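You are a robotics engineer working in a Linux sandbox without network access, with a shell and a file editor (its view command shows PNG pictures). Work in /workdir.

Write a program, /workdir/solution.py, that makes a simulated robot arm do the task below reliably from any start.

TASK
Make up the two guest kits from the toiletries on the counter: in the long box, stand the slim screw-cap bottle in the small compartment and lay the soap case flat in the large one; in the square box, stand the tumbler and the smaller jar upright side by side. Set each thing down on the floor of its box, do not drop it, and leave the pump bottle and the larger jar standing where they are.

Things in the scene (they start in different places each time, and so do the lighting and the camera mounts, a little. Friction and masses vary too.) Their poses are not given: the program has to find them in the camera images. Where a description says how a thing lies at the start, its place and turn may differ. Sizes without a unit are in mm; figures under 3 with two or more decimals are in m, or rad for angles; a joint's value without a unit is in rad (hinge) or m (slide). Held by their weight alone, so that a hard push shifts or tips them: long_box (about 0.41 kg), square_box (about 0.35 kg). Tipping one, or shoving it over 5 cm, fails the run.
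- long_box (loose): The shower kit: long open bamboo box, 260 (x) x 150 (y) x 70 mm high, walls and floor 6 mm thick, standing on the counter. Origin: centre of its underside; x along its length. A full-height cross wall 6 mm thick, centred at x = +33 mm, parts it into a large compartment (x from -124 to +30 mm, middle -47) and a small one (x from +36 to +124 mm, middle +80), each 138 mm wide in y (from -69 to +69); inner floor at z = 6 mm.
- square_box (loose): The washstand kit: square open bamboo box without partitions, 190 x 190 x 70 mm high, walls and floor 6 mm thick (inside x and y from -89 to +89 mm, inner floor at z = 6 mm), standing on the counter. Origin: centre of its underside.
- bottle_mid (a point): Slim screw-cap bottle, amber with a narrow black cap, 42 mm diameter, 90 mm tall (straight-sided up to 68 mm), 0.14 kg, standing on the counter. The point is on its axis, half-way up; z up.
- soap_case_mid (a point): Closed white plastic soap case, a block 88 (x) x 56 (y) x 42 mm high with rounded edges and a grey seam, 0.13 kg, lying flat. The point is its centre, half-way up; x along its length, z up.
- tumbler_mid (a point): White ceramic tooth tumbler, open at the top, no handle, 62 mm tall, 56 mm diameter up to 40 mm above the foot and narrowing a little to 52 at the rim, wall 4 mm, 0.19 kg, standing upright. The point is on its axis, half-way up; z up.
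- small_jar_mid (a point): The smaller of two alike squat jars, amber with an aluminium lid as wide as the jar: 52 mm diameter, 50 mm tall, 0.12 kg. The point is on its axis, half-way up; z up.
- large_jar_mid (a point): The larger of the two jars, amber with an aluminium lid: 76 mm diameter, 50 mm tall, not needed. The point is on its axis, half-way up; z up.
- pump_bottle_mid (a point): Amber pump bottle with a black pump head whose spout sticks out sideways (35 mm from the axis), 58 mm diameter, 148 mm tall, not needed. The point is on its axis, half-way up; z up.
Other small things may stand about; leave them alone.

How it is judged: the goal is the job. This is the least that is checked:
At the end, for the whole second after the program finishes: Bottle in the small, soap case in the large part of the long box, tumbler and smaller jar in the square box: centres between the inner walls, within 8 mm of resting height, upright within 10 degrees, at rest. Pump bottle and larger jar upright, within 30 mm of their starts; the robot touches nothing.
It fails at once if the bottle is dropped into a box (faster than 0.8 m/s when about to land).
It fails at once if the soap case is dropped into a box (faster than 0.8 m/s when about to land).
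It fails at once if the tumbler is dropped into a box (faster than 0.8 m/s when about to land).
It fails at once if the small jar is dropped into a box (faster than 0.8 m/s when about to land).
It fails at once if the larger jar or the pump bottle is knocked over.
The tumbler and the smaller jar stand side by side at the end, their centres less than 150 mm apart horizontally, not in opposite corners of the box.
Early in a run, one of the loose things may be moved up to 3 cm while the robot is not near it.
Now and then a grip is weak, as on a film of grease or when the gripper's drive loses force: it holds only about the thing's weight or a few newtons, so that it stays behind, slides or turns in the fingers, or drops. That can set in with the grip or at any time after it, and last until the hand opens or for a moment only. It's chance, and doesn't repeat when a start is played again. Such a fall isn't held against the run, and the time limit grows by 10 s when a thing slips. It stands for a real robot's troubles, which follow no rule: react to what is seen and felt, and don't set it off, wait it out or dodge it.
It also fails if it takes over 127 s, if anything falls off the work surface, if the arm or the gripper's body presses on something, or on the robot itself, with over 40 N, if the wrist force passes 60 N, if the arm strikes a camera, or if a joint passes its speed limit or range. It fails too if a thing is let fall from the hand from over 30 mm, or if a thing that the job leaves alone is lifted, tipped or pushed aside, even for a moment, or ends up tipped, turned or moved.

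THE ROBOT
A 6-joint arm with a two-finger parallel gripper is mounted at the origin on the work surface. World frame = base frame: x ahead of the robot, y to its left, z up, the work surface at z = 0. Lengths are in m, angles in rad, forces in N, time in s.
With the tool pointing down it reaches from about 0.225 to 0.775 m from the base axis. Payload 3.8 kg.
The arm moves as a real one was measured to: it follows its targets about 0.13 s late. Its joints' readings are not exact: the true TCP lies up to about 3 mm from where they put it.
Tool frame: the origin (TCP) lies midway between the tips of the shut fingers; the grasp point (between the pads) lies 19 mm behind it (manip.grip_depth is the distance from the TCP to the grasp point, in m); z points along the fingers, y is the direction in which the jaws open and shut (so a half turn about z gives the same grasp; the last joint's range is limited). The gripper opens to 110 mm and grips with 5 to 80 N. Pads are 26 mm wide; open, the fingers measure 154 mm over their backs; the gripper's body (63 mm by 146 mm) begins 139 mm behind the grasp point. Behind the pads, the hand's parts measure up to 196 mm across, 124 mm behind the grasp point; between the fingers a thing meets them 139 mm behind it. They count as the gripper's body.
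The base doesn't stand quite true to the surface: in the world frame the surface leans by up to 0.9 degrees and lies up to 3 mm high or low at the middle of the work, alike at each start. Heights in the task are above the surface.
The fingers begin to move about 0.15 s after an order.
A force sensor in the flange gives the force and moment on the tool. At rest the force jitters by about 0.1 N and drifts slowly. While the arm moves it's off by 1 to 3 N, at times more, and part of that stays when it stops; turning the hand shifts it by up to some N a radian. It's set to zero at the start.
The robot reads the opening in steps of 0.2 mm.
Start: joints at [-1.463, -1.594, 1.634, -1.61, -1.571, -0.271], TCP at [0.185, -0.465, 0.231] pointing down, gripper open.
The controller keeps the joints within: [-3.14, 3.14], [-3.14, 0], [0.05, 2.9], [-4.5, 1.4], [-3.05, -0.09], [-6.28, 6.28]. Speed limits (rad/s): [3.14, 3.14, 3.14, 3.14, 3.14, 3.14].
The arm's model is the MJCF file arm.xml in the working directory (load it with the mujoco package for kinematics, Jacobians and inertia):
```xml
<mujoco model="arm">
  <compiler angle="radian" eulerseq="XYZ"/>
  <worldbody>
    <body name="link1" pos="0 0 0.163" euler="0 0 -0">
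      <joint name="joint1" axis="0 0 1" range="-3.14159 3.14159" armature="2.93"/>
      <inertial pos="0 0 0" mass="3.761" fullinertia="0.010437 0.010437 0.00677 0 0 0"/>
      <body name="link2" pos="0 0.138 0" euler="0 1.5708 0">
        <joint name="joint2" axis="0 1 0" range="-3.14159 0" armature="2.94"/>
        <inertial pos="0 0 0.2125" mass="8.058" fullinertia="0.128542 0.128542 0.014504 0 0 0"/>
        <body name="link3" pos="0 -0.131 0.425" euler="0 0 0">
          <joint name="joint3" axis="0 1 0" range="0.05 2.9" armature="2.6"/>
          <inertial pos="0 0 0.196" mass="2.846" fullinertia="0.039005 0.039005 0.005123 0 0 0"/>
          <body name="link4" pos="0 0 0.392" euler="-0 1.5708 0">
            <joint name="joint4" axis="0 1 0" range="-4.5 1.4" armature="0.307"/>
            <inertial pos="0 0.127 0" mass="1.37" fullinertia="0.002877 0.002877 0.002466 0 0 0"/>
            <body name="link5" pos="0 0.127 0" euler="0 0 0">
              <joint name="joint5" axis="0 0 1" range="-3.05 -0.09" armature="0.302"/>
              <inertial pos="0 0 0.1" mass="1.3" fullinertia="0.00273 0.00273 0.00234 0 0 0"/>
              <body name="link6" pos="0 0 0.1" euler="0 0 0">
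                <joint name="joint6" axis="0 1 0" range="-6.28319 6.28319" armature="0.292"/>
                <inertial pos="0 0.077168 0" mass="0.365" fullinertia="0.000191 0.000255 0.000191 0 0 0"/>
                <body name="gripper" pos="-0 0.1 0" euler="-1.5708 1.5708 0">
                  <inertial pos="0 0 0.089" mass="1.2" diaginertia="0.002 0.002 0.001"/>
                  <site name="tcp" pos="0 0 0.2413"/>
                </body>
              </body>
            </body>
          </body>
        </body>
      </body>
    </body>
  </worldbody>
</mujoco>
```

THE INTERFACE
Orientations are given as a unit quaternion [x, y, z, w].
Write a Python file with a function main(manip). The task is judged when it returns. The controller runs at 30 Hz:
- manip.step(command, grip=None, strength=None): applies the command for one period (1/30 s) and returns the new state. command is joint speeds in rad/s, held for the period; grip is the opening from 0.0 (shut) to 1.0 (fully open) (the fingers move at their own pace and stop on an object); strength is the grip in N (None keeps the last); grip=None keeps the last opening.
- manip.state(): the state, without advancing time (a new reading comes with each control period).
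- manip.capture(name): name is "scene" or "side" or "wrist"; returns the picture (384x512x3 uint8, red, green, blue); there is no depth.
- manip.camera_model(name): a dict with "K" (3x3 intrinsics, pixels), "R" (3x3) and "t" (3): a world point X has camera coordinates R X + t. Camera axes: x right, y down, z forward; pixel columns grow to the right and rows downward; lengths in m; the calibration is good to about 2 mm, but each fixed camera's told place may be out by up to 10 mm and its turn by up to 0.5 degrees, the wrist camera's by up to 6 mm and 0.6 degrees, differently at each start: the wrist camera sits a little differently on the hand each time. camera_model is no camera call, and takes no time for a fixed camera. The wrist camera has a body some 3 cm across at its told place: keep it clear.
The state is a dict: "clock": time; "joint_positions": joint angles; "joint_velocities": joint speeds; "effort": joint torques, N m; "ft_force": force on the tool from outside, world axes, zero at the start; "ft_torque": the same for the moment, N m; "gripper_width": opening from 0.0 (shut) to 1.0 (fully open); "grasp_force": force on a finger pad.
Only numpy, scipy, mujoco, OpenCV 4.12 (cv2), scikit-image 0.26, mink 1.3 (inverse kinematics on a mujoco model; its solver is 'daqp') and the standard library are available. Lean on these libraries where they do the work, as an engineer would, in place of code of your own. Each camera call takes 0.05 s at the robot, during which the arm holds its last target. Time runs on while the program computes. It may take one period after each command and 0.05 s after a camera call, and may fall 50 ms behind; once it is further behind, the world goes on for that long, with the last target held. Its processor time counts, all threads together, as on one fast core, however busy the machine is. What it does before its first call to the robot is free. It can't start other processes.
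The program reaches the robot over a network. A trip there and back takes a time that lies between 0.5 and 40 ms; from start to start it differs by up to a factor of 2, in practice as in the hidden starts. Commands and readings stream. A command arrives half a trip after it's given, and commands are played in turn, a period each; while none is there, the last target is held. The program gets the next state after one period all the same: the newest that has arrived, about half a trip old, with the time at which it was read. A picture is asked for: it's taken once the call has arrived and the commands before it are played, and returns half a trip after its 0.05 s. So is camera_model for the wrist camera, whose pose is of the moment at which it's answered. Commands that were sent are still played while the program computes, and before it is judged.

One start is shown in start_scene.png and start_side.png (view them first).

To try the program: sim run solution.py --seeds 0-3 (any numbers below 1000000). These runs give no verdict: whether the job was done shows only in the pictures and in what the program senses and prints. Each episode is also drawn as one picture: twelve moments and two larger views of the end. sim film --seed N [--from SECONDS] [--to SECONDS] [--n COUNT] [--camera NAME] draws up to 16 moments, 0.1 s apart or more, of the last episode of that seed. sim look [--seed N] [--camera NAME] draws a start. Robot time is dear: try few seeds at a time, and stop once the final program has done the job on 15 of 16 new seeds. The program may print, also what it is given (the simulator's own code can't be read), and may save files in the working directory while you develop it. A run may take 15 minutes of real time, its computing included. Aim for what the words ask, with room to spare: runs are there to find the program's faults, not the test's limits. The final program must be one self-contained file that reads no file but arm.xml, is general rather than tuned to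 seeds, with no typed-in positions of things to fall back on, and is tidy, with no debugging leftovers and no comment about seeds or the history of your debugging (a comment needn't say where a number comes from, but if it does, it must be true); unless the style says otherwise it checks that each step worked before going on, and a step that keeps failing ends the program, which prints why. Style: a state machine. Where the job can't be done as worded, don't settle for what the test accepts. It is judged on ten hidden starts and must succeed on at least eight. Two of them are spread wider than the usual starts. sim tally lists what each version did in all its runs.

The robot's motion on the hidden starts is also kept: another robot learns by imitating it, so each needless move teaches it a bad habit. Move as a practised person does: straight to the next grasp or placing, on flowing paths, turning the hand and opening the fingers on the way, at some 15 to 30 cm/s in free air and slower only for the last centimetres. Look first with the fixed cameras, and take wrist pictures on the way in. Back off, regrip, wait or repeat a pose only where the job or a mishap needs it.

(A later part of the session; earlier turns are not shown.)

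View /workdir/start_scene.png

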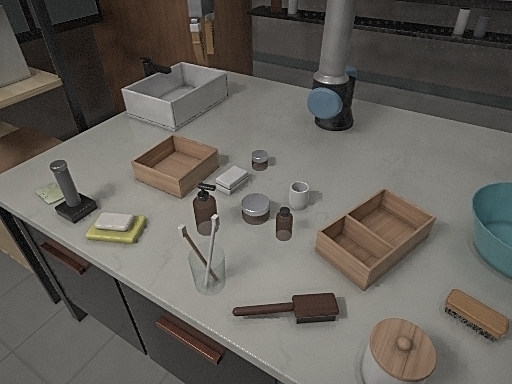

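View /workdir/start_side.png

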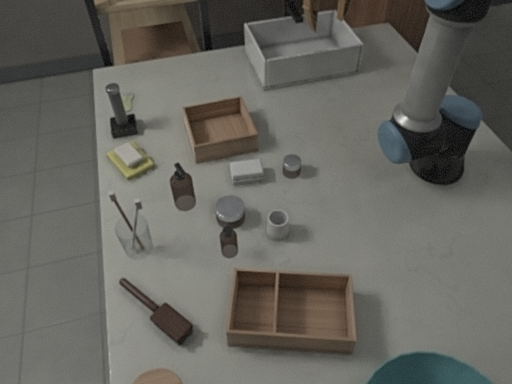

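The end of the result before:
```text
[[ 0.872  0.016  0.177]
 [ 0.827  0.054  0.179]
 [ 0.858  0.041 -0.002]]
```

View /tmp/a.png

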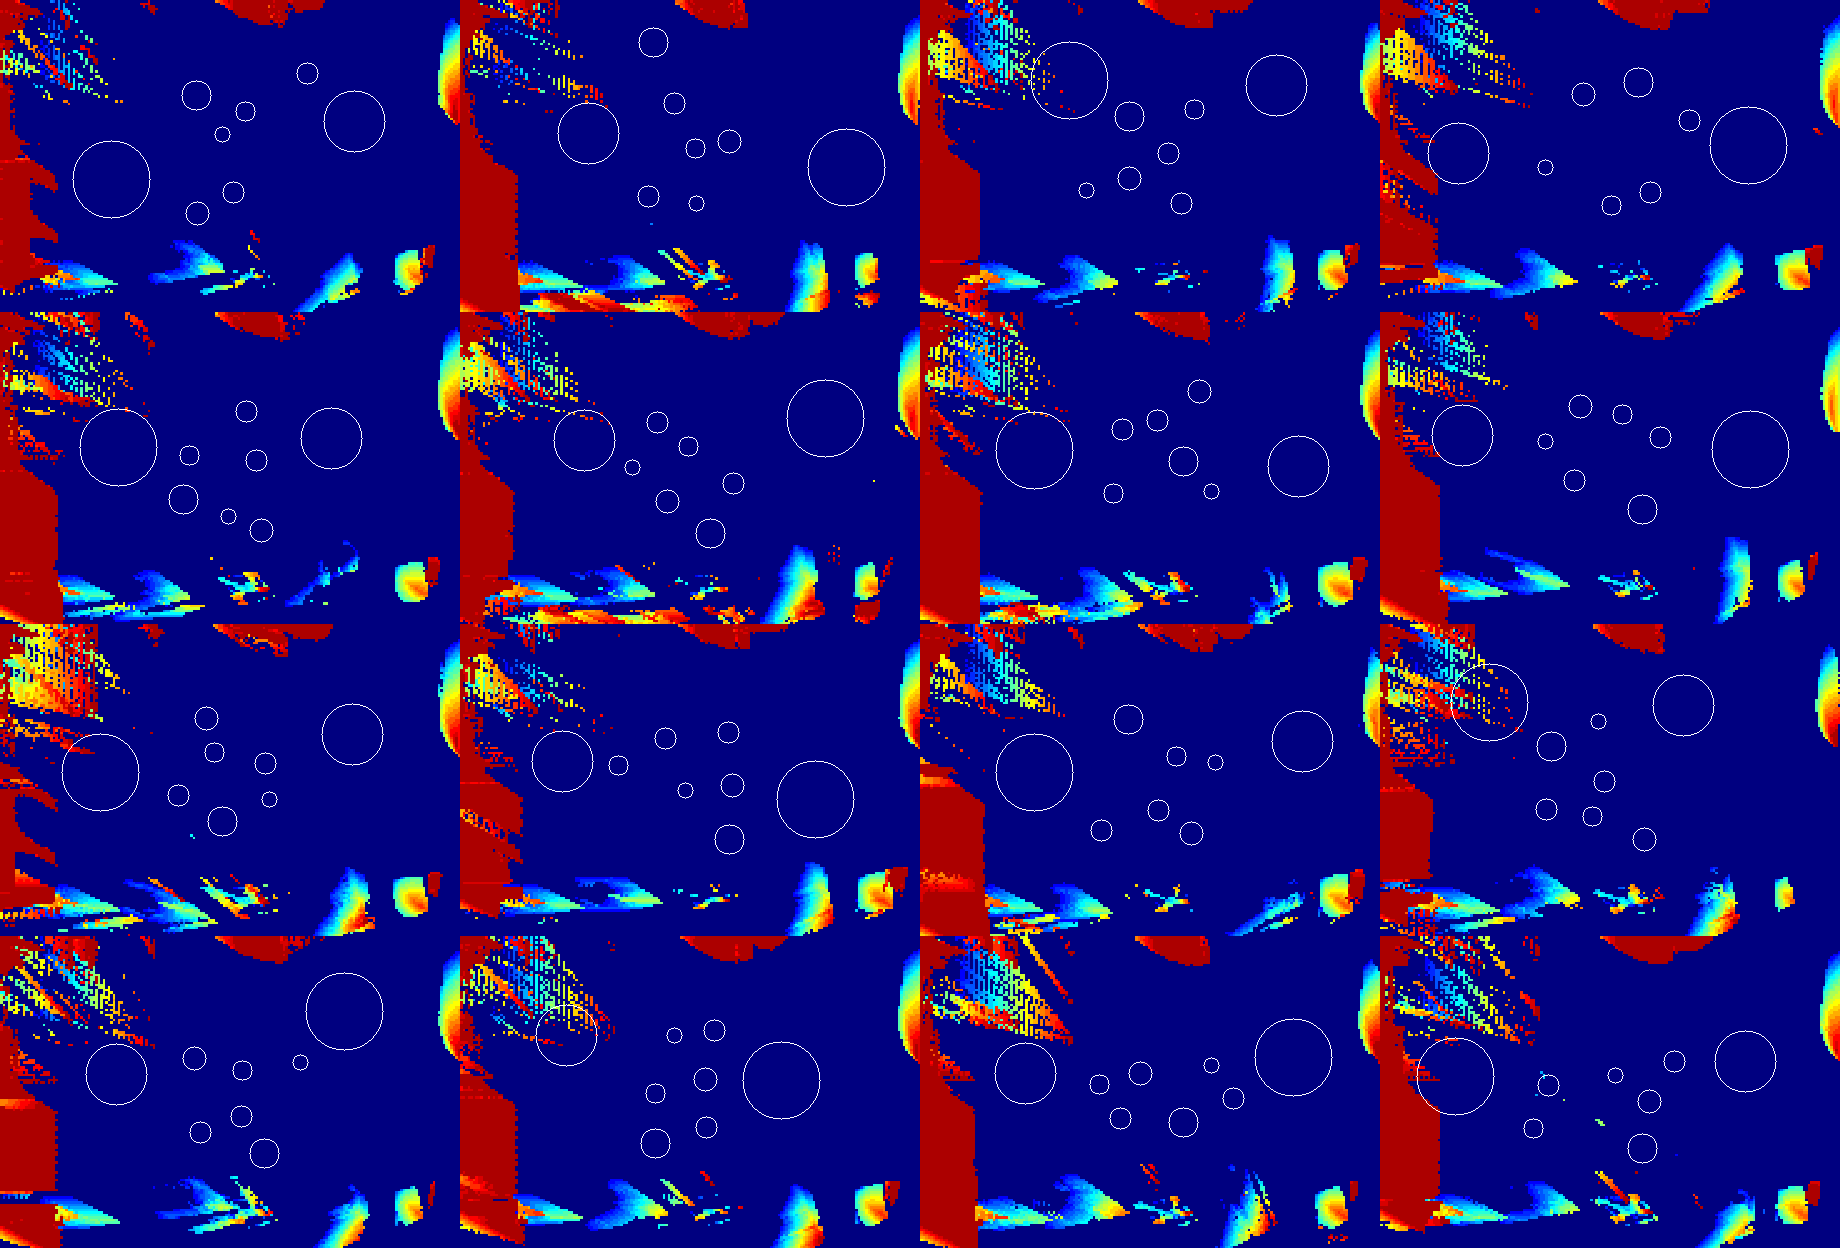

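```bash
cd /workdir; python - <<'E'
s=open('dev/p1.py').read()
def rep(a,b):
    global s
    assert s.count(a)>=1,a
    s=s.replace(a,b)
def between(a,b,new):
    global s
    i=s.index(a); j=s.index(b,i); s=s[:i]+new+s[j:]
import re
s=re.sub(r'.*DBG.*\n','',s)
rep("from scipy.spatial.transform import Rotation\n","")
rep("from copy import copy\nfrom dataclasses import dataclass, field, replace\n","from collections import Counter, deque\nfrom copy import copy\nfrom dataclasses import dataclass, field, replace\nfrom enum import Enum, auto\n")
rep('''def rot(vector):''','''def rot_y(angle):
    c, s = np.cos(angle), np.sin(angle)
    return np.array([[c, 0.0, s], [0.0, 1.0, 0.0], [-s, 0.0, c]])


def rot(vector):''')
rep('''def wrap(''','''def rotation_vector(matrix):
    """The axis times the angle of a small rotation."""
    return np.array([matrix[2, 1] - matrix[1, 2], matrix[0, 2] - matrix[2, 0], matrix[1, 0] - matrix[0, 1]]) / 2


def wrap(''')
rep('''    def geoms(self):
        return [("cylinder"''','''    def extent(self, direction):
        return abs(direction[2]) * self.half[2] + np.hypot(direction[0], direction[1]) * self.half[0]

    def geoms(self):
        return [("cylinder"''')
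rep('''    def borders(''','''    def extent(self, direction):
        return np.abs(direction) @ self.half

    def borders(''')
rep("return np.abs(self.tilt[2]) @ self.shape.half","return self.shape.extent(self.tilt[2])")
rep("half = (np.abs(self.tilt) @ self.shape.half)[:2]","half = np.array([self.shape.extent(axis) for axis in self.tilt[:2]])")
between('''        if abs(self.tilt[2, 2]) > 0.5 or isinstance''','''    def covers''','''        return self.shape.period if abs(self.tilt[2, 2]) > 0.99 else 2 * np.pi

    @property
    def upright(self):
        return self.tilt[2, 2] > 0.99

''')
rep('''    ROUNDING = 0.001    # how far the rounded edges lie inside the sharp block's
''','''    ROUNDING = 0.0005   # how far the rounded edges lie inside the sharp block's
    SEAM = 0.005        # the seam's height over the centre
''')
rep('''                rows.append(segment(a, b, out, ANY, 0.012))
''','''                rows.append(segment(a, b, out, ANY, 0.012))
        for axis in (0, 1):                         # the seam is a dark line on the sides seen squarely
            if abs(eye[axis]) > 0.25 * np.linalg.norm(eye):
                middle, reach = self.SEAM * UP, np.zeros(3)
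                middle[axis], reach[1 - axis] = np.sign(eye[axis]) * self.half[axis], self.half[1 - axis] - 0.005
                rows += [segment(middle - reach + 0.0025 * out, middle + reach + 0.0025 * out, out, DARKER, 0.016)
                         for out in (UP, -UP)]
''')
rep('''        body = spec.worldbody.add_body(name="wrist", mocap=True)
''','''        body.add_geom(type=mujoco.mjtGeom.mjGEOM_SPHERE, pos=camera_place, size=(0.025, 0, 0), group=1)
        body = spec.worldbody.add_body(name="wrist", mocap=True)
''')
rep('''    def __init__(self):
        spec = mujoco''','''    HAND = ["left", "right", "palm", "wrist"]

    def __init__(self, camera_place):
        spec = mujoco''')
rep('''    def __init__(self):
        self.geometry = Geometry()
        self.things = {}
''','''    def __init__(self, camera_place):
        self.geometry = Geometry(camera_place)
        self.things = {}
        self.clutter = np.empty((0, 3))     # points where something unknown may stand
        self.cross_wall_contrast = np.zeros(2)
''')
rep("hand=None, twist=np.zeros(6)):\n        self.camera, self.image, self.hand, self.twist = camera, image, hand, twist\n",
    "hand=None, load=(), twist=np.zeros(6)):\n        self.camera, self.image = camera, image\n        self.hand, self.load = hand, dict(load)     # as Geometry.arrange takes them\n        self.twist = twist                          # the camera's velocity\n")
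between("    def show(self","    def in_sight",'')
between("    def template(self","    def best_near",'''    def hiders(self, picture, name):
        """Arrange the scene with all that may hide the named thing."""
        others = {**self.poses(), **picture.load}
        others.pop(name, None)
        self.geometry.arrange(others, picture.hand)

    def template(self, picture, thing, pose, hide=True, thin=1):
        """Points of the thing, the maps in which each should score, their weights, the share in sight."""
        eye, (centre, rotation) = self.eye(picture), pose
        rows, points, normals, probes = self.outline(picture, thing, eye, centre, rotation)
        patches = thing.shape.patches((eye.position - centre) @ rotation, thing.tilt[2])
        bins = np.rint(np.arctan2(normals[:, 1], normals[:, 0]) * BINS / (2 * np.pi)).astype(int)
        bins = (bins + (rows[:, 9] == LIGHTER) * BINS // 2) % BINS
        maps = np.r_[np.where(np.isin(rows[:, 9], (ANY, WARMER)), bins % DARKER_MAP, DARKER_MAP + bins),
                     COLOUR_MAP + patches[:, 3].astype(int)]
        spots = patches[:, :3] @ rotation.T + centre
        points, probes = np.vstack([points, spots]), np.vstack([probes, spots])
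        edge = np.arange(len(points)) < len(rows)
        self.geometry.arrange({thing.name: pose})
        facing = self.geometry.visible(eye.position, probes, picture.camera == "wrist")
        if thing.name in BOXES:
            facing |= ~edge
        facing &= ~edge | (np.cumsum(facing) % thin == 0)
        weights = np.where(edge, 1 / max(1, (facing & edge).sum()), 1 / max(12, (facing & ~edge).sum()))
        if hide:
            self.hiders(picture, thing.name)
            facing &= self.in_sight(picture, eye, probes)
        return points[facing], maps[facing], weights[facing], weights[facing & edge].sum()

    def score(self, picture, template, moves):
        """How well the picture shows the template after each of the moves."""
        points, maps, weights, _ = template
        eye, s = self.eye(picture), 1 / picture.shrink
        K = np.array([[s, 0, s / 2], [0, s, s / 2], [0, 0, 1]]) @ eye.K
        fixed = (K @ (points @ eye.R.T + eye.t).T).astype(np.float32)
        moving = (K @ eye.R @ moves.T).astype(np.float32)
        _, height, width = picture.maps.shape
        depth = 1 / np.maximum(moving[2, :, None] + fixed[2], 0.01)
        u, v = (np.clip((moving[k, :, None] + fixed[k]) * depth, 0, size - 1).astype(np.int32)
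                for k, size in ((0, width), (1, height)))
        values = picture.maps.take(v * width + u + (maps * height * width).astype(np.int32))
        return np.einsum("ij,j", values, weights.astype(np.float32))

    def match(self, picture, thing, places, hide=True, thin=1):
        """How well the picture shows the thing at each of the places, and the share of it in sight."""
        template = self.template(picture, thing, self.pose(thing), hide, thin)
        moves = np.c_[places - thing.xy, self.counter(places) - self.counter(thing.xy)]
        return self.score(picture, template, moves), template[3]

''')
rep("turns=(0.0,), hidden_by=None):","turns=(0.0,)):")
rep("        others = self.poses(without=[thing.name]) if hidden_by is None else hidden_by\n","")
rep("self.match(picture, turned, places, others)","self.match(picture, turned, places)")
rep("                                                    thin=2)[0]","                                                    hide=False, thin=2)[0]")
rep("def outline(self, picture, thing,","def outline(self, thing,")
rep("self.outline(picture, thing,","self.outline(thing,")
between("    def blank(self","    def work_area",'''    def silhouettes(self, picture):
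        """A mask of the pixels that the known things cover."""
        eye, mask = self.eye(picture), np.zeros(picture.image.shape[:2], np.uint8)
        for thing in self.things.values():
            points = self.outline(thing, eye, *self.pose(thing))[1]
            if thing.name == "pump bottle":
                spout = disc(thing.xy, 0.04, 0.01)
                points = np.vstack([points, np.c_[spout, np.full(len(spout), 2 * thing.rise)]])
            cv2.fillConvexPoly(mask, cv2.convexHull(np.int32(np.rint(eye.project(points)))), 1)
        return mask

    def blank(self, picture):
        """A copy of a fixed camera's picture whose maps say nothing where the known things are."""
        blanked = copy(picture)
        blanked.maps = picture.maps * (1 - cv2.dilate(self.silhouettes(picture), None))
        return blanked

    def find_clutter(self, pictures):
        """The points over the counter that both fixed cameras see as neither counter nor a known thing."""
        places = disc(np.mean([thing.xy for thing in self.things.values()], axis=0), 0.45, 0.007)
        points = np.vstack([np.c_[places, np.full(len(places), z)] for z in np.arange(0.03, 0.22, 0.015)])
        for picture in pictures:
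            grey, warmth = cv2.split(picture.planes)
            plain = cv2.medianBlur(cv2.convertScaleAbs(grey, alpha=128), 15) / 128
            odd = (np.abs(grey - plain) > 0.1) | (np.abs(warmth) > 0.1) | (grey < 0.45)
            odd &= cv2.dilate(self.silhouettes(picture), np.ones((7, 7), np.uint8)) == 0
            u, v = (np.rint(self.eye(picture).project(points)).astype(int) + 1).T
            points = points[np.pad(odd, 1)[v.clip(0, odd.shape[0] + 1), u.clip(0, odd.shape[1] + 1)]]
        self.clutter = points

''')
rep("        contrast = np.zeros(2)\n        for picture in pictures:\n            eye = self.eye(picture)\n","        contrast = self.cross_wall_contrast\n        for picture in pictures:\n            eye = self.eye(picture)\n")
rep("            self.mean[self.POSE[box.name]][2] = box.yaw\n        return contrast\n","            self.mean[self.POSE[box.name]][2] = box.yaw\n            self.cross_wall_contrast = contrast[::-1].copy()\n")
rep('''            self.contrast = self.face_long_box(pictures)
''','''            self.face_long_box(pictures)
            self.find_clutter(pictures)
''')
rep('''    # Refining poses
''','''    def search(self, pictures, last, centre):
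        """Find a thing that was lost near centre, however it lies. last is its last known pose."""
        self.things.pop(last.name, None)
        places = disc(centre, 0.25, 0.005)
        tilts = [np.eye(3), rot_y(np.pi / 2)]
        tilts.append(rot_y(np.pi / 2) @ rot_z(np.pi / 2) if last.name == "soap case" else rot_y(np.pi))
        best = self.choose(pictures, [last])
        for tilt in tilts:
            guess = Thing(last.name, 0, 0, tilt=tilt, floor=Box.WALL / 2)
            candidates = self.candidates(pictures, guess, places, 4)
            candidates += self.candidates([p for p in pictures if p.camera == "wrist"], guess, places, 3)
            thing, score = self.choose(pictures, [replace(c, floor=self.floor_under(c.xy)) for c in candidates])
            if score > best[1] + 0.03:
                best = thing, score
        return best

    def floor_under(self, xy):
        return Box.WALL if any(self.things[name].covers(xy[None], 0)[0] for name in BOXES) else 0.0

    def in_hand(self, picture, thing, pivot):
        """How far the held thing has slid down the fingers and turned about the pivot, and the score."""
        (centre, rotation), axes = picture.load[thing.name], picture.hand[1]
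        slides = np.arange(-0.006, 0.04, 0.002)
        best = 0.0, 0.0, -np.inf
        for turn in np.radians([0, -12, 12, -24, 24, -36, 36, -50, 50]):
            swing = rot(turn * axes[:, 1])
            template = self.template(picture, thing, (pivot + swing @ (centre - pivot), swing @ rotation))
            scores = self.score(picture, template, np.outer(slides, axes[:, 2])) / (template[3] + 0.15)
            if scores.max() - 0.15 * bool(turn) > best[2]:
                best = slides[np.argmax(scores)], turn, scores.max() - 0.15 * bool(turn)
            yield
        return best

    # Refining poses
''')
between("        others = self.poses(without=[thing.name])\n        eye, centre, rotation = self.show","        if keep.sum()",'''        eye, (centre, rotation) = self.eye(picture), self.pose(thing)
        rows, points, normals, probes = self.outline(thing, eye, centre, rotation)
        self.geometry.arrange({**self.poses(), **picture.load, thing.name: (centre, rotation)}, picture.hand)
        keep = self.in_sight(picture, eye, probes + 0.002 * rows[:, 6:9] @ rotation.T) & (rows[:, 9] != SOFT)
''')
rep("        return offset\n\n    def observe","\n    def observe")
between("            if self.template(picture, thing, self.poses(","        yield from self.update",'''            if self.template(picture, thing, self.pose(thing))[3] < 0.3:
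                continue
            # Where it is expected comes first; elsewhere only if the picture fits that clearly better.
            near, best, scores[name] = min(radius, 0.004 + 2 * self.doubt(name)), None, 0.0
            for reach, handicap in ((near, 0.0), (radius, 0.2))[:1 + int(radius > near)]:
                turns = np.radians([0, -4, 4, -10, 10] if reach > 0.015 else [0, -3, 3])
                found, score, _ = yield from self.best_near([picture], thing, reach, 0.0015 + reach / 40, turns)
                seen = self.sight(picture, found)
                if seen and score + seen.fit - handicap > scores[name]:
                    best, scores[name] = seen, score + seen.fit
                yield
            if scores[name] > SEEN:
                sightings.append(best)
''')
between("        def evidence(cov):","        prior, start =",'''        def evidence(cov):
            system = np.eye(len(cov)) + cov @ information
            step = np.linalg.solve(system, cov @ pull)
            return pull @ step - np.linalg.slogdet(system)[1], step

        for _ in range(3 if may_move else 0):
            best = evidence(self.cov)[0] + 8, self.cov
            for seen in sightings:
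                part, freedom = self.POSE[seen.name], np.array([0.02, 0.02, 0.1]) ** 2
                cov = self.cov.copy()
                cov[part, part] += np.diag(freedom)
                value, step = evidence(cov)
                jump = freedom * (pull - information @ step)[part] * (1, 1, seen.thing.shape.half[0])
                if value > best[0] and np.linalg.norm(jump) > (0.007 if seen.name in WHITE_THINGS else 0.003):
                    best = value, cov
            if best[1] is self.cov:
                break
            self.cov = best[1]
            yield
''')
rep("        self.last = sightings\n","")
rep("\n\nSEEN = 0.6\n","")
rep('''def disc(centre''','''SEEN = 0.65     # the least score, match and fit together, at which a thing counts as seen


def disc(centre''')
open('dev/p2.py','w').write(s)
E
cat > dev/m2.py <<'E'


# ---------------------------------------------------------------------------------------- motion
# A hand pose is (x, y, z, yaw, pitch) of the TCP; pitch 0 points down and turns about the jaws' axis.

SPEED, TURN_SPEED = 0.28, 1.3       # in free air
LAG = 0.13                          # of the arm behind its targets
ARCH = 0.025                        # how far a traverse stays over the least safe height


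def orientation(pose):
    return rot_z(pose[3]) @ rot_y(pose[4]) * (1, -1, -1)


def upward(distance):
    return np.array([0, 0, distance, 0, 0])


@dataclass
class Stroke:
    """A smooth move by delta. The hand's path is the sum of overlapping strokes."""
    delta: np.ndarray
    start: float
    ease: float         # the time to gather speed, and to lose it
    duration: float

    @classmethod
    def timed(cls, delta, start, speed=SPEED, ease=0.5):
        cruise = max(np.linalg.norm(delta[:3]) / speed, np.linalg.norm(delta[3:]) / TURN_SPEED, 1e-4)
        ease = min(ease, max(0.12, np.sqrt(cruise * ease * 0.7)))
        return cls(delta, start, ease, max(cruise, ease) + ease)

    @property
    def end(self):
        return self.start + self.duration

    def at(self, t):
        def travelled(s):       # at a unit speed that sets in as half a cosine wave
            u = min(max(s, 0.0), self.ease)
            return u / 2 - np.sin(np.pi * u / self.ease) * self.ease / (2 * np.pi) + max(s - self.ease, 0.0)
        cruise = self.duration - self.ease
        return self.delta * (travelled(t - self.start) - travelled(t - self.start - cruise)) / cruise


class Mishap(Exception):
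    """Something felt that ends the step under way."""


class Blocked(Mishap):
    pass


class Slipped(Mishap):
    pass


class Arm:
    """Plays the strokes, works the fingers, takes the pictures and watches the force and the grip."""

    def __init__(self, manip):
        self.manip = manip
        self.model = mujoco.MjModel.from_xml_path("arm.xml")
        self.data = mujoco.MjData(self.model)
        self.state = manip.state()
        self.joints = np.array(self.state["joint_positions"])
        p, rotation = self.forward(self.joints)
        self.base = np.r_[p, np.arctan2(rotation[1, 0], rotation[0, 0]), 0.0]
        self.strokes, self.time = [], 0.0
        self.opening = self.wanted_opening = self.width
        self.held_width = None          # set while a thing is carried
        self.usual_force, self.force_limit = np.zeros(3), 15.0
        self.forces = deque([np.zeros(3)] * 12, maxlen=12)
        wrist = manip.camera_model("wrist")
        self.wrist_K = wrist["K"]
        self.mount = wrist["R"] @ rotation, wrist["R"] @ p + wrist["t"]     # tool frame to camera
        self.busy_since = time.process_time()

    def forward(self, joints):
        self.data.qpos[:] = joints
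        mujoco.mj_kinematics(self.model, self.data)
        return self.data.site_xpos[0].copy(), self.data.site_xmat[0].reshape(3, 3).copy()

    def inverse(self, pose, joints):
        jacobian, wanted = np.empty((6, 6)), orientation(pose)
        for _ in range(3):
            p, rotation = self.forward(joints)
            mujoco.mj_comPos(self.model, self.data)
            mujoco.mj_jacSite(self.model, self.data, jacobian[:3], jacobian[3:], 0)
            error = np.r_[pose[:3] - p, rotation_vector(wanted @ rotation.T)]
            joints = joints + np.linalg.solve(jacobian.T @ jacobian + 1e-5 * np.eye(6), jacobian.T @ error)
        return np.clip(joints, self.model.jnt_range[:, 0] + 0.03, self.model.jnt_range[:, 1] - 0.03)

    @property
    def width(self):
        return self.state["gripper_width"] * MAX_OPENING

    @property
    def tcp(self):
        return self.forward(self.state["joint_positions"])[0]

    def pose_at(self, t):
        return self.base + sum(stroke.at(t) for stroke in self.strokes)

    @property
    def goal(self):
        """Where the strokes given so far end."""
        return self.base + sum(stroke.delta for stroke in self.strokes)

    @property
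    def end(self):
        return max([self.time] + [stroke.end for stroke in self.strokes])

    def add(self, delta, start=0.0, **pace):
        self.strokes.append(Stroke.timed(delta, max(start, self.time), **pace))
        return self.strokes[-1]

    def brake(self, duration=0.25):
        """Drop all strokes and come smoothly to rest."""
        now = self.pose_at(self.time)
        delta = (now - self.pose_at(self.time - DT)) / DT * duration
        self.base, self.strokes = now - delta / 2, [Stroke(delta, self.time - duration, duration, 2 * duration)]

    def hold_height(self, z):
        """Drop all strokes and bring the target to this height at once."""
        self.base, self.strokes = self.pose_at(self.time), []
        self.add(upward(z - self.base[2]), ease=DT, speed=0.1)

    def tick(self):
        """One control period."""
        self.time += DT
        self.base = self.base + sum(stroke.delta for stroke in self.strokes if stroke.end < self.time - 2 * DT)
        self.strokes = [stroke for stroke in self.strokes if stroke.end >= self.time - 2 * DT]
        speeds = (self.inverse(self.pose_at(self.time), self.joints) - self.joints) / DT
        speeds /= max(1.0, np.abs(speeds).max() / 2.2)
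        self.joints = self.joints + speeds * DT
        self.opening += np.clip(self.wanted_opening - self.opening, -0.16 * DT, 0.16 * DT)
        self.state = self.manip.step(speeds, grip=self.opening / MAX_OPENING, strength=GRIP_FORCE)
        self.busy_since = time.process_time()
        self.forces.append(np.array(self.state["ft_force"]))
        push = self.forces[-1] - self.usual_force
        if np.linalg.norm(push) < 6:
            self.usual_force = self.usual_force + 0.1 * push
        if self.held_width is not None and self.width < self.held_width - 0.006:
            self.held_width = None
            raise Slipped("the thing slipped in the fingers")
        if self.force_limit and np.linalg.norm(push) > self.force_limit:
            raise Blocked(f"the hand met {np.linalg.norm(push):.0f} N")

    def play(self, until):
        while self.time < until - 1e-6:
            self.tick()

    def meanwhile(self, task):
        """Run a generator without letting the arm wait for it."""
        while True:
            try:
                next(task)
            except StopIteration as end:
                return end.value
            if time.process_time() - self.busy_since > 0.6 * DT:
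                self.tick()

    def picture(self, camera, load=None):
        """Take a picture. load gives the held thing's pose from the hand's."""
        before = self.state
        image = self.manip.capture(camera)
        self.state = after = self.manip.state()
        self.busy_since = time.process_time()
        # The picture is of the start of the camera call, which lies between the two readings.
        speeds = np.subtract(after["joint_positions"], before["joint_positions"])
        speeds /= max(after["clock"] - before["clock"], 0.05)
        joints = after["joint_positions"] - 0.05 * speeds
        p, rotation = self.forward(joints)
        hand, load = (p, rotation, self.width), load(p, rotation) if load else {}
        if camera != "wrist":
            return Picture(camera, image, self.manip.camera_model(camera), hand, load)
        (R, t), (R_next, t_next) = (self.wrist_pose(joints + step * speeds) for step in (0, 1e-3))
        turn = R_next @ R.T
        twist = np.r_[rotation_vector(turn), t_next - turn @ t] / 1e-3
        return Picture(camera, image, {"K": self.wrist_K, "R": R, "t": t}, hand, load, twist)

    def wrist_pose(self, joints):
        p, rotation = self.forward(joints)
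        R = self.mount[0] @ rotation.T
        return R, self.mount[1] - R @ p


# -------------------------------------------------------------------------------------- planning

GRIP_FORCE = 22.0
RELEASE_SLACK = 0.005       # how far each finger backs off a thing set down
HOME_BOX = {"bottle": "long box", "soap case": "long box", "tumbler": "square box", "small jar": "square box"}
COMPARTMENT = {"bottle": (0.036, 0.124, 0.069), "soap case": (-0.124, 0.030, 0.069),    # x from, x to, half of y
               "tumbler": (-0.089, 0.089, 0.089), "small jar": (-0.089, 0.089, 0.089)}
TIP_HEIGHT = {"bottle": 0.028, "soap case": 0.011, "tumbler": 0.011, "small jar": 0.012}    # of the TCP over its foot
SIDE_BY_SIDE = 0.040        # from the middle of the square box to each of its two places


@dataclass
class Grasp:
    thing: Thing
    pose: np.ndarray
    width: float
    slack: float            # between each finger and the thing on the way in
    offset: np.ndarray      # the thing's centre and rotation in the tool frame
    rotation: np.ndarray
    put_pitch: float        # the hand's pitch when the thing is set down
    gap: float = 0.0
    cost: float = 0.0

    def load(self, p, rotation):
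        return {self.thing.name: (p + rotation @ self.offset, rotation @ self.rotation)}


@dataclass
class Placing:
    thing: Thing
    pose: np.ndarray
    gap: float = 0.0
    cost: float = 0.0


class Planner:
    """Chooses grasps, placings and paths by the room they leave and the motion they take."""

    ROOMY = 0.016           # a gap at which nothing more is gained
    TIGHT = 0.002           # a gap that is refused

    def __init__(self, world):
        self.world = world

    def gap(self, pose, opening, without, load=None, enough=ROOMY):
        """The least distance from the hand, and what it holds, to the things that stand about."""
        rotation = orientation(pose)
        others, held = self.world.poses(without), load(pose[:3], rotation) if load else {}
        geometry = self.world.geometry
        geometry.arrange({**others, **held}, (pose[:3], rotation, opening))
        return geometry.gap(geometry.HAND + list(held), list(others), enough)

    def tightness(self, gap):
        return 6 * (1 - gap / self.ROOMY) ** 2 + 100 * (gap < self.TIGHT)

    def risk(self, pose, opening):
        """A cost for bringing the hand near unknown things or to the end of the arm's reach."""
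        rotation = orientation(pose)
        x, y, z = ((self.world.clutter - pose[:3]) @ rotation).T
        across = opening / 2 + np.interp(-z, (0, 0.08, 0.3), (0, 0.043, 0.043))
        near = (z < 0.01) & (np.abs(x) < np.where(z < -0.14, 0.05, 0.028)) & (np.abs(y) < across + 0.015)
        flange = np.hypot(*(pose[:3] - 0.24 * rotation[:, 2])[:2])
        return min(near.sum() * 0.3, 1.5) + 100 * max(0.0, flange - 0.76, 0.26 - flange)

    @staticmethod
    def effort(a, b):
        return 2 * np.linalg.norm(b[:2] - a[:2]) + 0.5 * abs(b[3] - a[3])

    @staticmethod
    def nearest_yaw(yaw, pose, period):
        """The equivalent yaw nearest to the pose's that leaves the last joint room in its range."""
        yaw, middle = pose[3] + wrap(yaw - pose[3], period), np.arctan2(pose[1], pose[0]) + np.pi
        return yaw - np.sign(yaw - middle) * period * (abs(yaw - middle) > 1.25 * np.pi)

    def make_grasp(self, thing, yaw, pitch, put_pitch, higher, slack):
        if not thing.period:
            thing = replace(thing, yaw=yaw)
        centre, rotation = self.world.pose(thing)[0], thing.rotation
        foot = centre[2] - thing.rise
        pose = np.r_[centre, yaw, pitch]
        axes = orientation(pose)
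        if pitch:
            pose[:3] += axes[:, 2] * min(0.019, (thing.rise - 0.007 - PAD * abs(np.sin(pitch))) / np.cos(pitch)) \
                * (0.5 if thing.name == "bottle" else 0.7)
        else:
            pose[2] = foot + higher + (TIP_HEIGHT[thing.name] if thing.upright else max(0.008, thing.rise - 0.016))
        width = 2 * thing.shape.extent(axes[:, 1] @ rotation)
        return Grasp(thing, pose, width, min(slack, (MAX_OPENING - width) / 2), (centre - pose[:3]) @ axes,
                     axes.T @ rotation, put_pitch)

    def ways_to_grasp(self, thing, start):
        """Rows of (yaw, pitch, pitch when set down, extra cost)."""
        if thing.period == 0:
            yaws = start[3] + np.radians(np.arange(-90, 90, 10))
        else:
            yaws = thing.yaw + np.array([0, np.pi / 2] if isinstance(thing.shape, Block) else [0])
        yaws = [self.nearest_yaw(yaw, start, np.pi) for yaw in yaws]
        if thing.upright:
            return [(yaw, 0.0, 0.0, 0.0) for yaw in yaws]
        # A thing that isn't upright is taken with the hand leaning one way and set down with it leaning
        # the other way. Where there is no room for that, it is first moved to where there is.
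        ways = [(yaw, 0.0, 0.0, 8.0) for yaw in yaws]
        for yaw in yaws:
            top = (rot_z(-yaw) @ thing.rotation)[:, 2]
            for side in (-1, 1):
                if side * top[0] > 0.9 or top[2] < -0.9:
                    ways += [(yaw, side * lean, side * (lean - np.pi / 2), 3 * abs(lean - np.pi / 4))
                             for lean in np.radians([45, 35, 55])]
        return ways

    def grasp(self, thing, start):
        """The best grasp of the thing, coming from the start pose."""
        best = None
        for yaw, pitch, put_pitch, extra in self.ways_to_grasp(thing, start):
            for higher, slack, price in ((0, 0.012, 0), (0, 0.007, 0.8), (0.008, 0.007, 1.4), (0.012, 0.004, 3.5)):
                grasp = self.make_grasp(thing, yaw, pitch, put_pitch, higher, slack)
                opening = grasp.width + 2 * grasp.slack
                grasp.cost = extra + price + self.effort(start, grasp.pose) + 2.5 * (grasp.width > 0.07)
                if best and grasp.cost >= best.cost:
                    break
                grasp.gap = self.gap(grasp.pose, opening, [thing.name])
                grasp.cost += self.tightness(grasp.gap) + self.risk(grasp.pose, opening)
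                if thing.upright and not thing.period:      # spare the hand a turn on the way to the box
                    period = np.pi if thing.name == "bottle" else np.pi / 2
                    grasp.cost += 0.4 * abs(wrap(yaw - self.world.things[HOME_BOX[thing.name]].yaw, period))
                if not best or grasp.cost < best.cost:
                    best = grasp
            yield
        return best

    def make_placing(self, grasp, xy, yaw, floor):
        pose = np.r_[xy, 0.0, yaw, grasp.put_pitch]
        axes = orientation(pose)
        thing = Thing(grasp.thing.name, *xy, yaw, np.rint(rot_z(-yaw) @ axes @ grasp.rotation), floor)
        centre = self.world.pose(thing)[0]
        centre[2] += thing.shape.extent(UP @ axes @ grasp.rotation) - thing.rise
        pose[:3] = centre - axes @ grasp.offset
        return Placing(thing, pose)

    def places_in_box(self, grasp, start):
        """Rows of (place, yaw, extra cost), the nicest first."""
        name = grasp.thing.name
        box = self.world.things[HOME_BOX[name]]
        low, high, _ = COMPARTMENT[name]
        if name == "bottle":
            seats = [((low + high) / 2, 0.0, 0.0)]
        elif name == "soap case":
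            seats = [((low + high) / 2, 0.0, turn) for turn in (0, np.pi / 2)]
        else:
            seats = [(SIDE_BY_SIDE * np.cos(turn), SIDE_BY_SIDE * np.sin(turn), turn) for turn in np.arange(4) * np.pi / 2]
        shifts = [(0, 0)] + [(a * d, b * d) for d in (0.008, 0.016) for a in (-1, 0, 1) for b in (-1, 0, 1) if a or b]
        twists = np.radians([0, -10, 10] if name == "soap case" else [0, -15, 15, -30, 30])
        rows = []
        for x, y, turn in seats:
            yaw = self.nearest_yaw(box.yaw + turn, start, np.pi)
            price = self.partner_cost(grasp, box.xy - box.rotation[:2, :2] @ (x, y), yaw)
            rows += [(box.xy + box.rotation[:2, :2] @ (x + dx, y + dy), yaw + twist,
                      price + 70 * np.hypot(dx, dy) + 1.5 * abs(twist)) for dx, dy in shifts for twist in twists]
        return rows

    def partner_cost(self, grasp, xy, yaw):
        """How tight the place is that would be left for the second thing in the square box."""
        name = grasp.thing.name
        partner = {"tumbler": "small jar", "small jar": "tumbler"}.get(name)
        if not partner or self.is_home(partner):
            return 0.0
        pose = np.r_[xy, self.world.counter(xy) + Box.WALL + TIP_HEIGHT[partner], yaw, 0.0]
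        return self.tightness(self.gap(pose, 0.056 + 2 * RELEASE_SLACK, [name, partner]))

    def places_on_counter(self, grasp, start):
        """Rows of (place, yaw, extra cost) on the counter between the boxes."""
        middle = np.mean([self.world.things[name].xy for name in BOXES], axis=0)
        places = disc(middle, 0.2, 0.03)
        room = np.zeros(len(places))
        for margin in (0.05, 0.07, 0.09, 0.12):
            room += ~np.any([thing.covers(places, margin) for name, thing in self.world.things.items()
                             if name != grasp.thing.name], axis=0)
        return [(xy, start[3] + turn, 0.7 * (4 - free)) for xy, free in zip(places, room) if free
                for turn in np.radians([0, -45, 45, -90, 90, 135, -135, 180])]

    def placing(self, grasp, start, in_box):
        """The best place to set the grasped thing down, coming from the start pose."""
        rows = self.places_in_box(grasp, start) if in_box else self.places_on_counter(grasp, start)
        rows = [(extra + self.effort(start, np.r_[xy, 0, yaw]), xy, yaw) for xy, yaw, extra in rows]
        best, opening = None, min(MAX_OPENING, grasp.width + 2 * RELEASE_SLACK)
        for cost, xy, yaw in sorted(rows, key=lambda row: row[0]):
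            if best and cost >= best.cost:
                break
            placing = self.make_placing(grasp, xy, yaw, Box.WALL * in_box)
            placing.gap = self.placing_gap(grasp, placing)
            placing.cost = cost + self.tightness(placing.gap) + self.risk(placing.pose, opening)
            if not best or placing.cost < best.cost:
                best = placing
            yield
        return best

    def placing_gap(self, grasp, placing):
        """The gap at the placing, the floor aside: the held thing is raised, the hand as far as need be."""
        name, opening = grasp.thing.name, min(MAX_OPENING, grasp.width + 2 * RELEASE_SLACK)
        return min(self.gap(placing.pose, opening, [name]),
                   self.gap(placing.pose + upward(self.ROOMY), grasp.width, [name], grasp.load))

    def is_home(self, name):
        """Whether the thing is known to stand upright in its compartment."""
        thing, box = self.world.things.get(name), self.world.things[HOME_BOX[name]]
        if not thing or not thing.upright:
            return False
        (x, y), (low, high, half) = (thing.xy - box.xy) @ box.rotation[:2, :2], COMPARTMENT[name]
        return low < x < high and abs(y) < half

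    def route(self, start, goal, opening, grasp=None):
        """Strokes, timed from 0, that rise from start, cross over and end at a safe height above goal."""
        load, without = (grasp.load, [grasp.thing.name]) if grasp else (None, [])
        hang = grasp.offset[2] + grasp.thing.shape.half[2] if grasp else 0.01
        safe = self.world.counter(goal[:2]) + 0.095 + hang
        across = goal - start
        across[2] = 0
        count = 2 + int(np.linalg.norm(across[:2]) / 0.025 + np.linalg.norm(across[3:]) / 0.3)
        for share in np.linspace(0, 1, count):
            pose = start + share * across
            pose[2] = safe
            while self.gap(pose, opening, without, load, 0.02) < 0.02 and safe < 0.3:
                pose[2] = safe = safe + 0.01
            yield
        climb = safe + ARCH - start[2]
        traverse = Stroke.timed(across, 0.0)
        if climb < 0:       # already high: sink on the way
            rise = Stroke.timed(upward(climb), 0.0, speed=min(SPEED, -climb / (traverse.duration - traverse.ease)))
        else:
            rise = Stroke.timed(upward(climb), 0.0, speed=0.25, ease=0.4)
            needed = min(0.012, self.gap(start + upward(self.ROOMY), opening, without, load) - 0.002)
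            for delay in np.arange(0.15, rise.duration, 0.08):      # set off as early as there is room for
                traverse.start = delay
                if all(self.gap(start + rise.at(t) + traverse.at(t + 0.06), opening, without, load) >= needed
                       for t in np.arange(delay, rise.duration, 0.06) if rise.at(t)[2] > self.ROOMY):
                    break
                yield
        arrival = max(traverse.end, rise.end)
        return [rise, traverse, Stroke(upward(-ARCH), arrival - 0.45, 0.4, 0.8)], arrival


# --------------------------------------------------------------------------------- state machine

class State(Enum):
    SURVEY = auto()
    CHOOSE = auto()
    APPROACH = auto()
    GRASP = auto()
    CARRY = auto()
    SET_DOWN = auto()
    RELEASE = auto()
    SEARCH = auto()
    VERIFY = auto()
    DONE = auto()


class GiveUp(Exception):
    pass


class Job:
    TRIES = 5       # failures of one kind with one thing that end the program

    def __init__(self, manip):
        self.arm = Arm(manip)
        self.world = World(-self.arm.mount[0].T @ self.arm.mount[1])
        self.planner = Planner(self.world)
        self.failures = Counter()
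        self.grasp = self.placing = self.route = None
        self.holding = False
        self.lost_at = None

    def run(self):
        steps = {State.SURVEY: self.survey, State.CHOOSE: self.choose, State.APPROACH: self.approach,
                 State.GRASP: self.take, State.CARRY: self.carry, State.SET_DOWN: self.set_down,
                 State.RELEASE: self.release, State.SEARCH: self.search, State.VERIFY: self.verify}
        state = State.SURVEY
        try:
            while state is not State.DONE:
                try:
                    state = steps[state]()
                except Mishap as mishap:
                    state = self.recover(mishap)
            print("Both kits are made up.")
        except GiveUp as reason:
            print(f"Giving up: {reason}.")

    def failed(self, why):
        why = f"{self.grasp.thing.name}: {why}" if self.grasp else why
        print(f"{self.arm.state['clock']:.1f} s: {why}")
        kind = "".join(letter for letter in why if not letter.isdigit())
        self.failures[kind] += 1
        if self.failures[kind] >= self.TRIES:
            raise GiveUp(f"{why}, {self.TRIES} times")

    @property
    def in_box(self):
        """Whether the grasped thing can go straight to its box."""
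        return self.grasp.thing.upright

    def set_off(self, route):
        """Start a route; returns the time at which to take the wrist picture."""
        strokes, arrival = route
        self.arm.strokes += [replace(stroke, start=stroke.start + self.arm.time) for stroke in strokes]
        return self.arm.time + arrival - 0.3

    def look(self, load=None):
        """Take a wrist picture and refine what it shows, while the arm goes on."""
        picture = self.arm.meanwhile(self.arm.picture("wrist", load).prepare())
        return picture, self.arm.meanwhile(self.world.observe(picture, list(self.world.things), 0.04))

    def come_down(self, pose, short=0.0):
        """Make up what is left of the way over pose, and descend to short of it."""
        arm, start = self.arm, 0.0
        shift = pose - arm.goal
        shift[2] = 0
        correction = arm.add(shift, speed=0.15, ease=0.3)
        if np.linalg.norm(shift[:2]) + 0.08 * np.linalg.norm(shift[3:]) > 0.008:
            start = correction.end - 0.3
        return arm.add(upward(pose[2] + short - arm.goal[2]), start, speed=0.2, ease=0.45)

    def survey(self):
        pictures = [self.arm.picture(camera) for camera in ("wrist", "scene", "side")]
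        wrist, *fixed = (finish(picture.prepare()) for picture in pictures)
        self.world = self.planner.world = World(-self.arm.mount[0].T @ self.arm.mount[1])
        self.world.calibrate_wrist(wrist)
        scores = self.world.survey(fixed)
        missing = [name for name in SHAPES if scores[name] < (0.22 if name in WHITE_THINGS else 0.4)]
        if missing:
            self.failed("can't find the " + " and the ".join(missing))
            return State.SURVEY
        return State.CHOOSE

    def choose(self):
        """Take next whatever is easiest to get at."""
        names = [name for name in HOME_BOX if not self.planner.is_home(name)]
        if not names:
            return State.VERIFY
        grasps = [self.arm.meanwhile(self.planner.grasp(self.world.things[name], self.arm.goal)) for name in names]
        self.grasp = min(grasps, key=lambda grasp: grasp.cost)
        return State.APPROACH

    def approach(self):
        arm, grasp = self.arm, self.grasp
        name, opening = grasp.thing.name, grasp.width + 2 * grasp.slack
        route = arm.meanwhile(self.planner.route(arm.goal, grasp.pose, max(opening, arm.opening)
                                                 if arm.goal[2] > 0.1 else arm.opening))
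        clear = self.world.counter(arm.goal[:2]) + 0.1
        moment = self.set_off(route)
        while arm.time < moment:
            if arm.pose_at(arm.time)[2] > clear:
                arm.wanted_opening = opening
            arm.tick()
        _, scores = self.look()
        if scores.get(name, 0) < SEEN:
            self.failed("not seen where it was expected")
            self.lost_at = grasp.thing.xy
            return State.SEARCH
        self.grasp = grasp = arm.meanwhile(self.planner.grasp(self.world.things[name], arm.goal))
        if grasp.gap < Planner.TIGHT:
            self.failed("no room for the fingers")
            return State.CHOOSE
        if abs(grasp.pose[4] - arm.goal[4]) > 0.2 or np.linalg.norm(grasp.pose[:2] - arm.goal[:2]) > 0.06:
            return State.APPROACH
        return State.GRASP

    def take(self):
        arm, grasp = self.arm, self.grasp
        arm.wanted_opening = grasp.width + 2 * grasp.slack
        descent = self.come_down(grasp.pose)
        self.placing = arm.meanwhile(self.planner.placing(grasp, grasp.pose, self.in_box))
        if not self.placing or self.placing.gap < Planner.TIGHT:
            arm.brake()
            self.failed("no room to set it down")
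            return State.CHOOSE
        self.route = arm.meanwhile(self.planner.route(grasp.pose, self.placing.pose, grasp.width, grasp))
        arm.play(descent.end - 0.07)
        arm.wanted_opening = 0.0
        widths, deadline = deque([np.inf], maxlen=3), arm.time + 1.2
        while arm.time < deadline and not (max(widths) - min(widths) < 0.0005 and arm.state["grasp_force"] > 0.5 * GRIP_FORCE):
            arm.tick()
            widths.append(arm.width)
        if abs(arm.width - grasp.width) > 0.006 or arm.state["grasp_force"] < 0.3 * GRIP_FORCE:
            self.failed(f"gripped {arm.width * 1e3:.0f} mm with {arm.state['grasp_force']:.0f} N")
            self.let_go(grasp.slack)
            self.lost_at = grasp.thing.xy
            return State.SEARCH
        arm.held_width, self.holding = arm.width, True
        del self.world.things[grasp.thing.name]
        return State.CARRY

    def carry(self):
        arm, grasp = self.arm, self.grasp
        arm.play(self.set_off(self.route))
        picture, scores = self.look(grasp.load)
        if self.in_box and scores.get(HOME_BOX[grasp.thing.name], SEEN) < SEEN:
            self.failed("its box is not seen where it was expected")
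        self.slide, turn, _ = arm.meanwhile(self.world.in_hand(picture, grasp.thing, picture.hand[0] - 0.019 * picture.hand[1][:, 2]))
        self.placing = arm.meanwhile(self.planner.placing(grasp, arm.goal, self.in_box))
        return State.SET_DOWN

    def set_down(self):
        """Lower the thing until the floor is felt."""
        arm, pose = self.arm, self.placing.pose
        early = 0.007 + max(0.0, self.slide - 0.004)
        descent = self.come_down(pose, early)
        creep = arm.add(upward(-early - 0.008), descent.end - 0.2, speed=0.03, ease=0.15)
        while arm.time < creep.end + LAG:
            arm.tick()
            if arm.forces[-1][2] - np.median([force[2] for force in arm.forces]) > 3.5 and arm.tcp[2] < pose[2] + 0.045:
                arm.hold_height(arm.tcp[2])
                break
        return State.RELEASE

    def let_go(self, slack):
        arm = self.arm
        arm.held_width, self.holding = None, False
        arm.opening = arm.wanted_opening = min(MAX_OPENING, max(arm.width, self.grasp.width) + 2 * slack)
        deadline = arm.time + 0.8
        while arm.width < arm.opening - slack and arm.time < deadline:
            arm.tick()

    def release(self):
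        arm, name = self.arm, self.grasp.thing.name
        self.let_go(RELEASE_SLACK)
        self.world.put(self.placing.thing, 0.003)
        picture = arm.meanwhile(arm.picture("wrist").prepare())
        scores = arm.meanwhile(self.world.observe(picture, [name], 0.012))
        if scores.get(name, 0) < SEEN:
            self.failed("not seen where it was set down")
            self.lost_at = self.placing.thing.xy
            return State.SEARCH
        return State.CHOOSE

    def recover(self, mishap):
        raise GiveUp(str(mishap))

    def rise_to(self, height):
        arm = self.arm
        climb = self.world.counter(arm.goal[:2]) + height - arm.goal[2]
        if climb > 0:
            arm.add(upward(climb), speed=0.25, ease=0.4)
        arm.play(arm.end + LAG)

    def search(self):
        raise GiveUp("search")

    def verify(self):
        self.rise_to(0.17)
        return State.DONE


def main(manip):
    Job(manip).run()
E
cat dev/p2.py dev/m2.py > solution.py
cat > dev/mk.py <<'E'
# builds dev/run.py = solution.py + recording
s=open('solution.py').read()
s+='''

import pickle, traceback
_main=main
class _Rec:
    def __init__(s,m): s.m=m; s.log=[]; s.grip_depth=m.grip_depth
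    def step(s,c,grip=None,strength=None):
        st=s.m.step(c,grip=grip,strength=strength); s.log.append((_cur[0],np.array(c),grip,st)); return st
    def __getattr__(s,k): return getattr(s.m,k)
_cur=['']; _pics=[]; _ev=[]
def _wrapstate(n):
    f=getattr(Job,n)
    def g(self,*a,**k):
        _cur[0]=n; _J[0]=self; t=self.arm.state['clock']
        _ev.append((n,t,self.grasp,self.placing,a))
        return f(self,*a,**k)
    setattr(Job,n,g)
_J=[None]
for _n in ('survey','choose','approach','take','carry','set_down','release','search','verify','recover'): _wrapstate(_n)
_p=Arm.picture
def _pic(self,*a,**k):
    p=_p(self,*a,**k); w=_J[0].world
    _pics.append(dict(camera=p.camera,image=p.image,K=p.K,R=p.R,t=p.t,hand=p.hand,load=p.load,twist=p.twist,state=_cur[0],clock=self.state['clock'],mean=w.mean.copy(),cov=w.cov.copy(),things={k:replace(v) for k,v in w.things.items()},name=_J[0].grasp.thing.name if _J[0].grasp else None)); p.rec=_pics[-1]
    return p
Arm.picture=_pic
_o=World.observe
def _obs(self,p,*a,**k):
    r=yield from _o(self,p,*a,**k)
    p.rec.update(scores=r,mean2=self.mean.copy(),things2={k:replace(v) for k,v in self.things.items()}); return r
World.observe=_obs
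_ih=World.in_hand
def _ih2(self,p,*a,**k):
    r=yield from _ih(self,p,*a,**k)
    p.rec['in_hand']=r; return r
World.in_hand=_ih2
def _plain(x):
    if isinstance(x,(Thing,Grasp,Placing)): return {'_':type(x).__name__,**{k:_plain(v) for k,v in vars(x).items()}}
    if isinstance(x,dict): return {k:_plain(v) for k,v in x.items()}
    if isinstance(x,(list,tuple)): return type(x)(_plain(v) for v in x)
    if isinstance(x,Exception): return str(x)
    return x
def main(manip):
    r=_Rec(manip)
    try: _main(r)
    except Exception: print(traceback.format_exc())
    finally:
        k='%06d'%(abs(manip.camera_model('scene')['t'][0])*1e6)
        pickle.dump(_plain(dict(log=r.log,pics=_pics,ev=_ev,things=_J[0].world.things)),open(f'data/k{k}.pkl','wb')); print('KEY',k)
'''
open('dev/run.py','w').write(s)
E
cat > dev/go.sh <<'E'
cd /workdir; python dev/mk.py; sim run dev/run.py --seeds $1 > /tmp/o.txt; python dev/ren.py r; grep -v KEY /tmp/o.txt
E
cat > dev/t1.py <<'E'
import os; os.environ['OPENBLAS_NUM_THREADS']='1'
import sys,pickle; sys.path[:0]=['dev','.']
import solution as S; globals().update({k:v for k,v in vars(S).items() if not k.startswith('__')})
np.set_printoptions(precision=3,suppress=True,linewidth=170)
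CP=np.array([-0.0769,0.0196,-0.2203])
def un(x):
    if isinstance(x,dict):
        d={k:un(v) for k,v in x.items() if k!='_'}
        return getattr(S,x['_'])(**d) if '_' in x else d
    if isinstance(x,(list,tuple)): return type(x)(un(v) for v in x)
    return x
def load(s): return un(pickle.load(open(f'data/r{s}.pkl','rb')))
def restore(r,after=False):
    W=World(CP); a=after and 'mean2' in r
    W.mean=r['mean2' if a else 'mean'].copy(); W.cov=r['cov'].copy(); W.things={k:replace(v) for k,v in r['things2' if a else 'things'].items()}
    return W,finish(Picture(r['camera'],r['image'],r,r['hand'],r['load'],r['twist']).prepare())
def draw(W,pic,z=2,shot=0.):
    im=cv2.resize(pic.image[...,::-1],None,fx=z,fy=z,interpolation=cv2.INTER_CUBIC)
    ps={**W.poses(),**pic.load}; W.geometry.arrange(ps,pic.hand); eye=W.eye(pic,shot)
    for n,(c,R) in ps.items():
        t=W.things.get(n,Thing(n,0,0)); rows,pts,nr,pr=W.outline(t,eye,c,R); k=W.in_sight(pic,eye,pr)
        col=[(0,255,0),(0,255,0),(0,0,255),(255,0,255),(0,255,255),(255,255,0),(255,0,0),(0,128,255)][list(SHAPES).index(n)]
        if n=='long box':
            e=np.c_[np.full(8,.033),np.linspace(-.06,.06,8),np.full(8,.035)]@R.T+c; pts=np.vstack([pts,e]); k=np.r_[k,[True]*8]
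        for p in eye.project(pts[k]): cv2.circle(im,tuple(np.int32(((p+.5)*z-.5)*8)),7,col,-1,cv2.LINE_AA,3)
    return im
E
cat > dev/t2.py <<'E'
from t1 import *
for s in range(16):
    d=pickle.load(open(f'data/s{s}.pkl','rb')); W=World(CP); t=time.process_time()
    P=[finish(Picture(n,d[n][0],d[n+'_m']).prepare()) for n in('scene','side')]
    sc=W.survey(P); print(s,'%.2fs'%(time.process_time()-t),np.array(list(sc.values())),W.cross_wall_contrast)
    pl=Planner(W); start=np.array([.185,-.465,.23,1.95,0])
    while 1:
        names=[n for n in HOME_BOX if not pl.is_home(n)]
        if not names: break
        t=time.process_time(); g=min((finish(pl.grasp(W.things[n],start)) for n in names),key=lambda g:g.cost); t1=time.process_time()
        r0=finish(pl.route(start,g.pose,.066)); t2=time.process_time()
        p=finish(pl.placing(g,g.pose,True)); t3=time.process_time(); r=finish(pl.route(g.pose,p.pose,g.width,g))
        print('    %-10s gap %.1f slack %.0f w %.0f z %.0f turn %.2f | gap %.1f cost %.1f turn %.2f'%(g.thing.name,g.gap*1e3,g.slack*1e3,g.width*1e3,g.pose[2]*1e3,g.pose[3]-start[3],p.gap*1e3,p.cost,p.pose[3]-g.pose[3]),'route %.2f %.2f %.2f | %.2f %.2f %.2f'%(r0[0][0].delta[2],r0[0][1].start,r0[1],r[0][0].delta[2],r[0][1].start,r[1]),'ms',np.diff([t,t1,t2,t3,time.process_time()]).round(3)*1e3)
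        W.put(p.thing); start=p.pose
        if not pl.is_home(g.thing.name): print('!!'); break
E
python dev/t2.py
```

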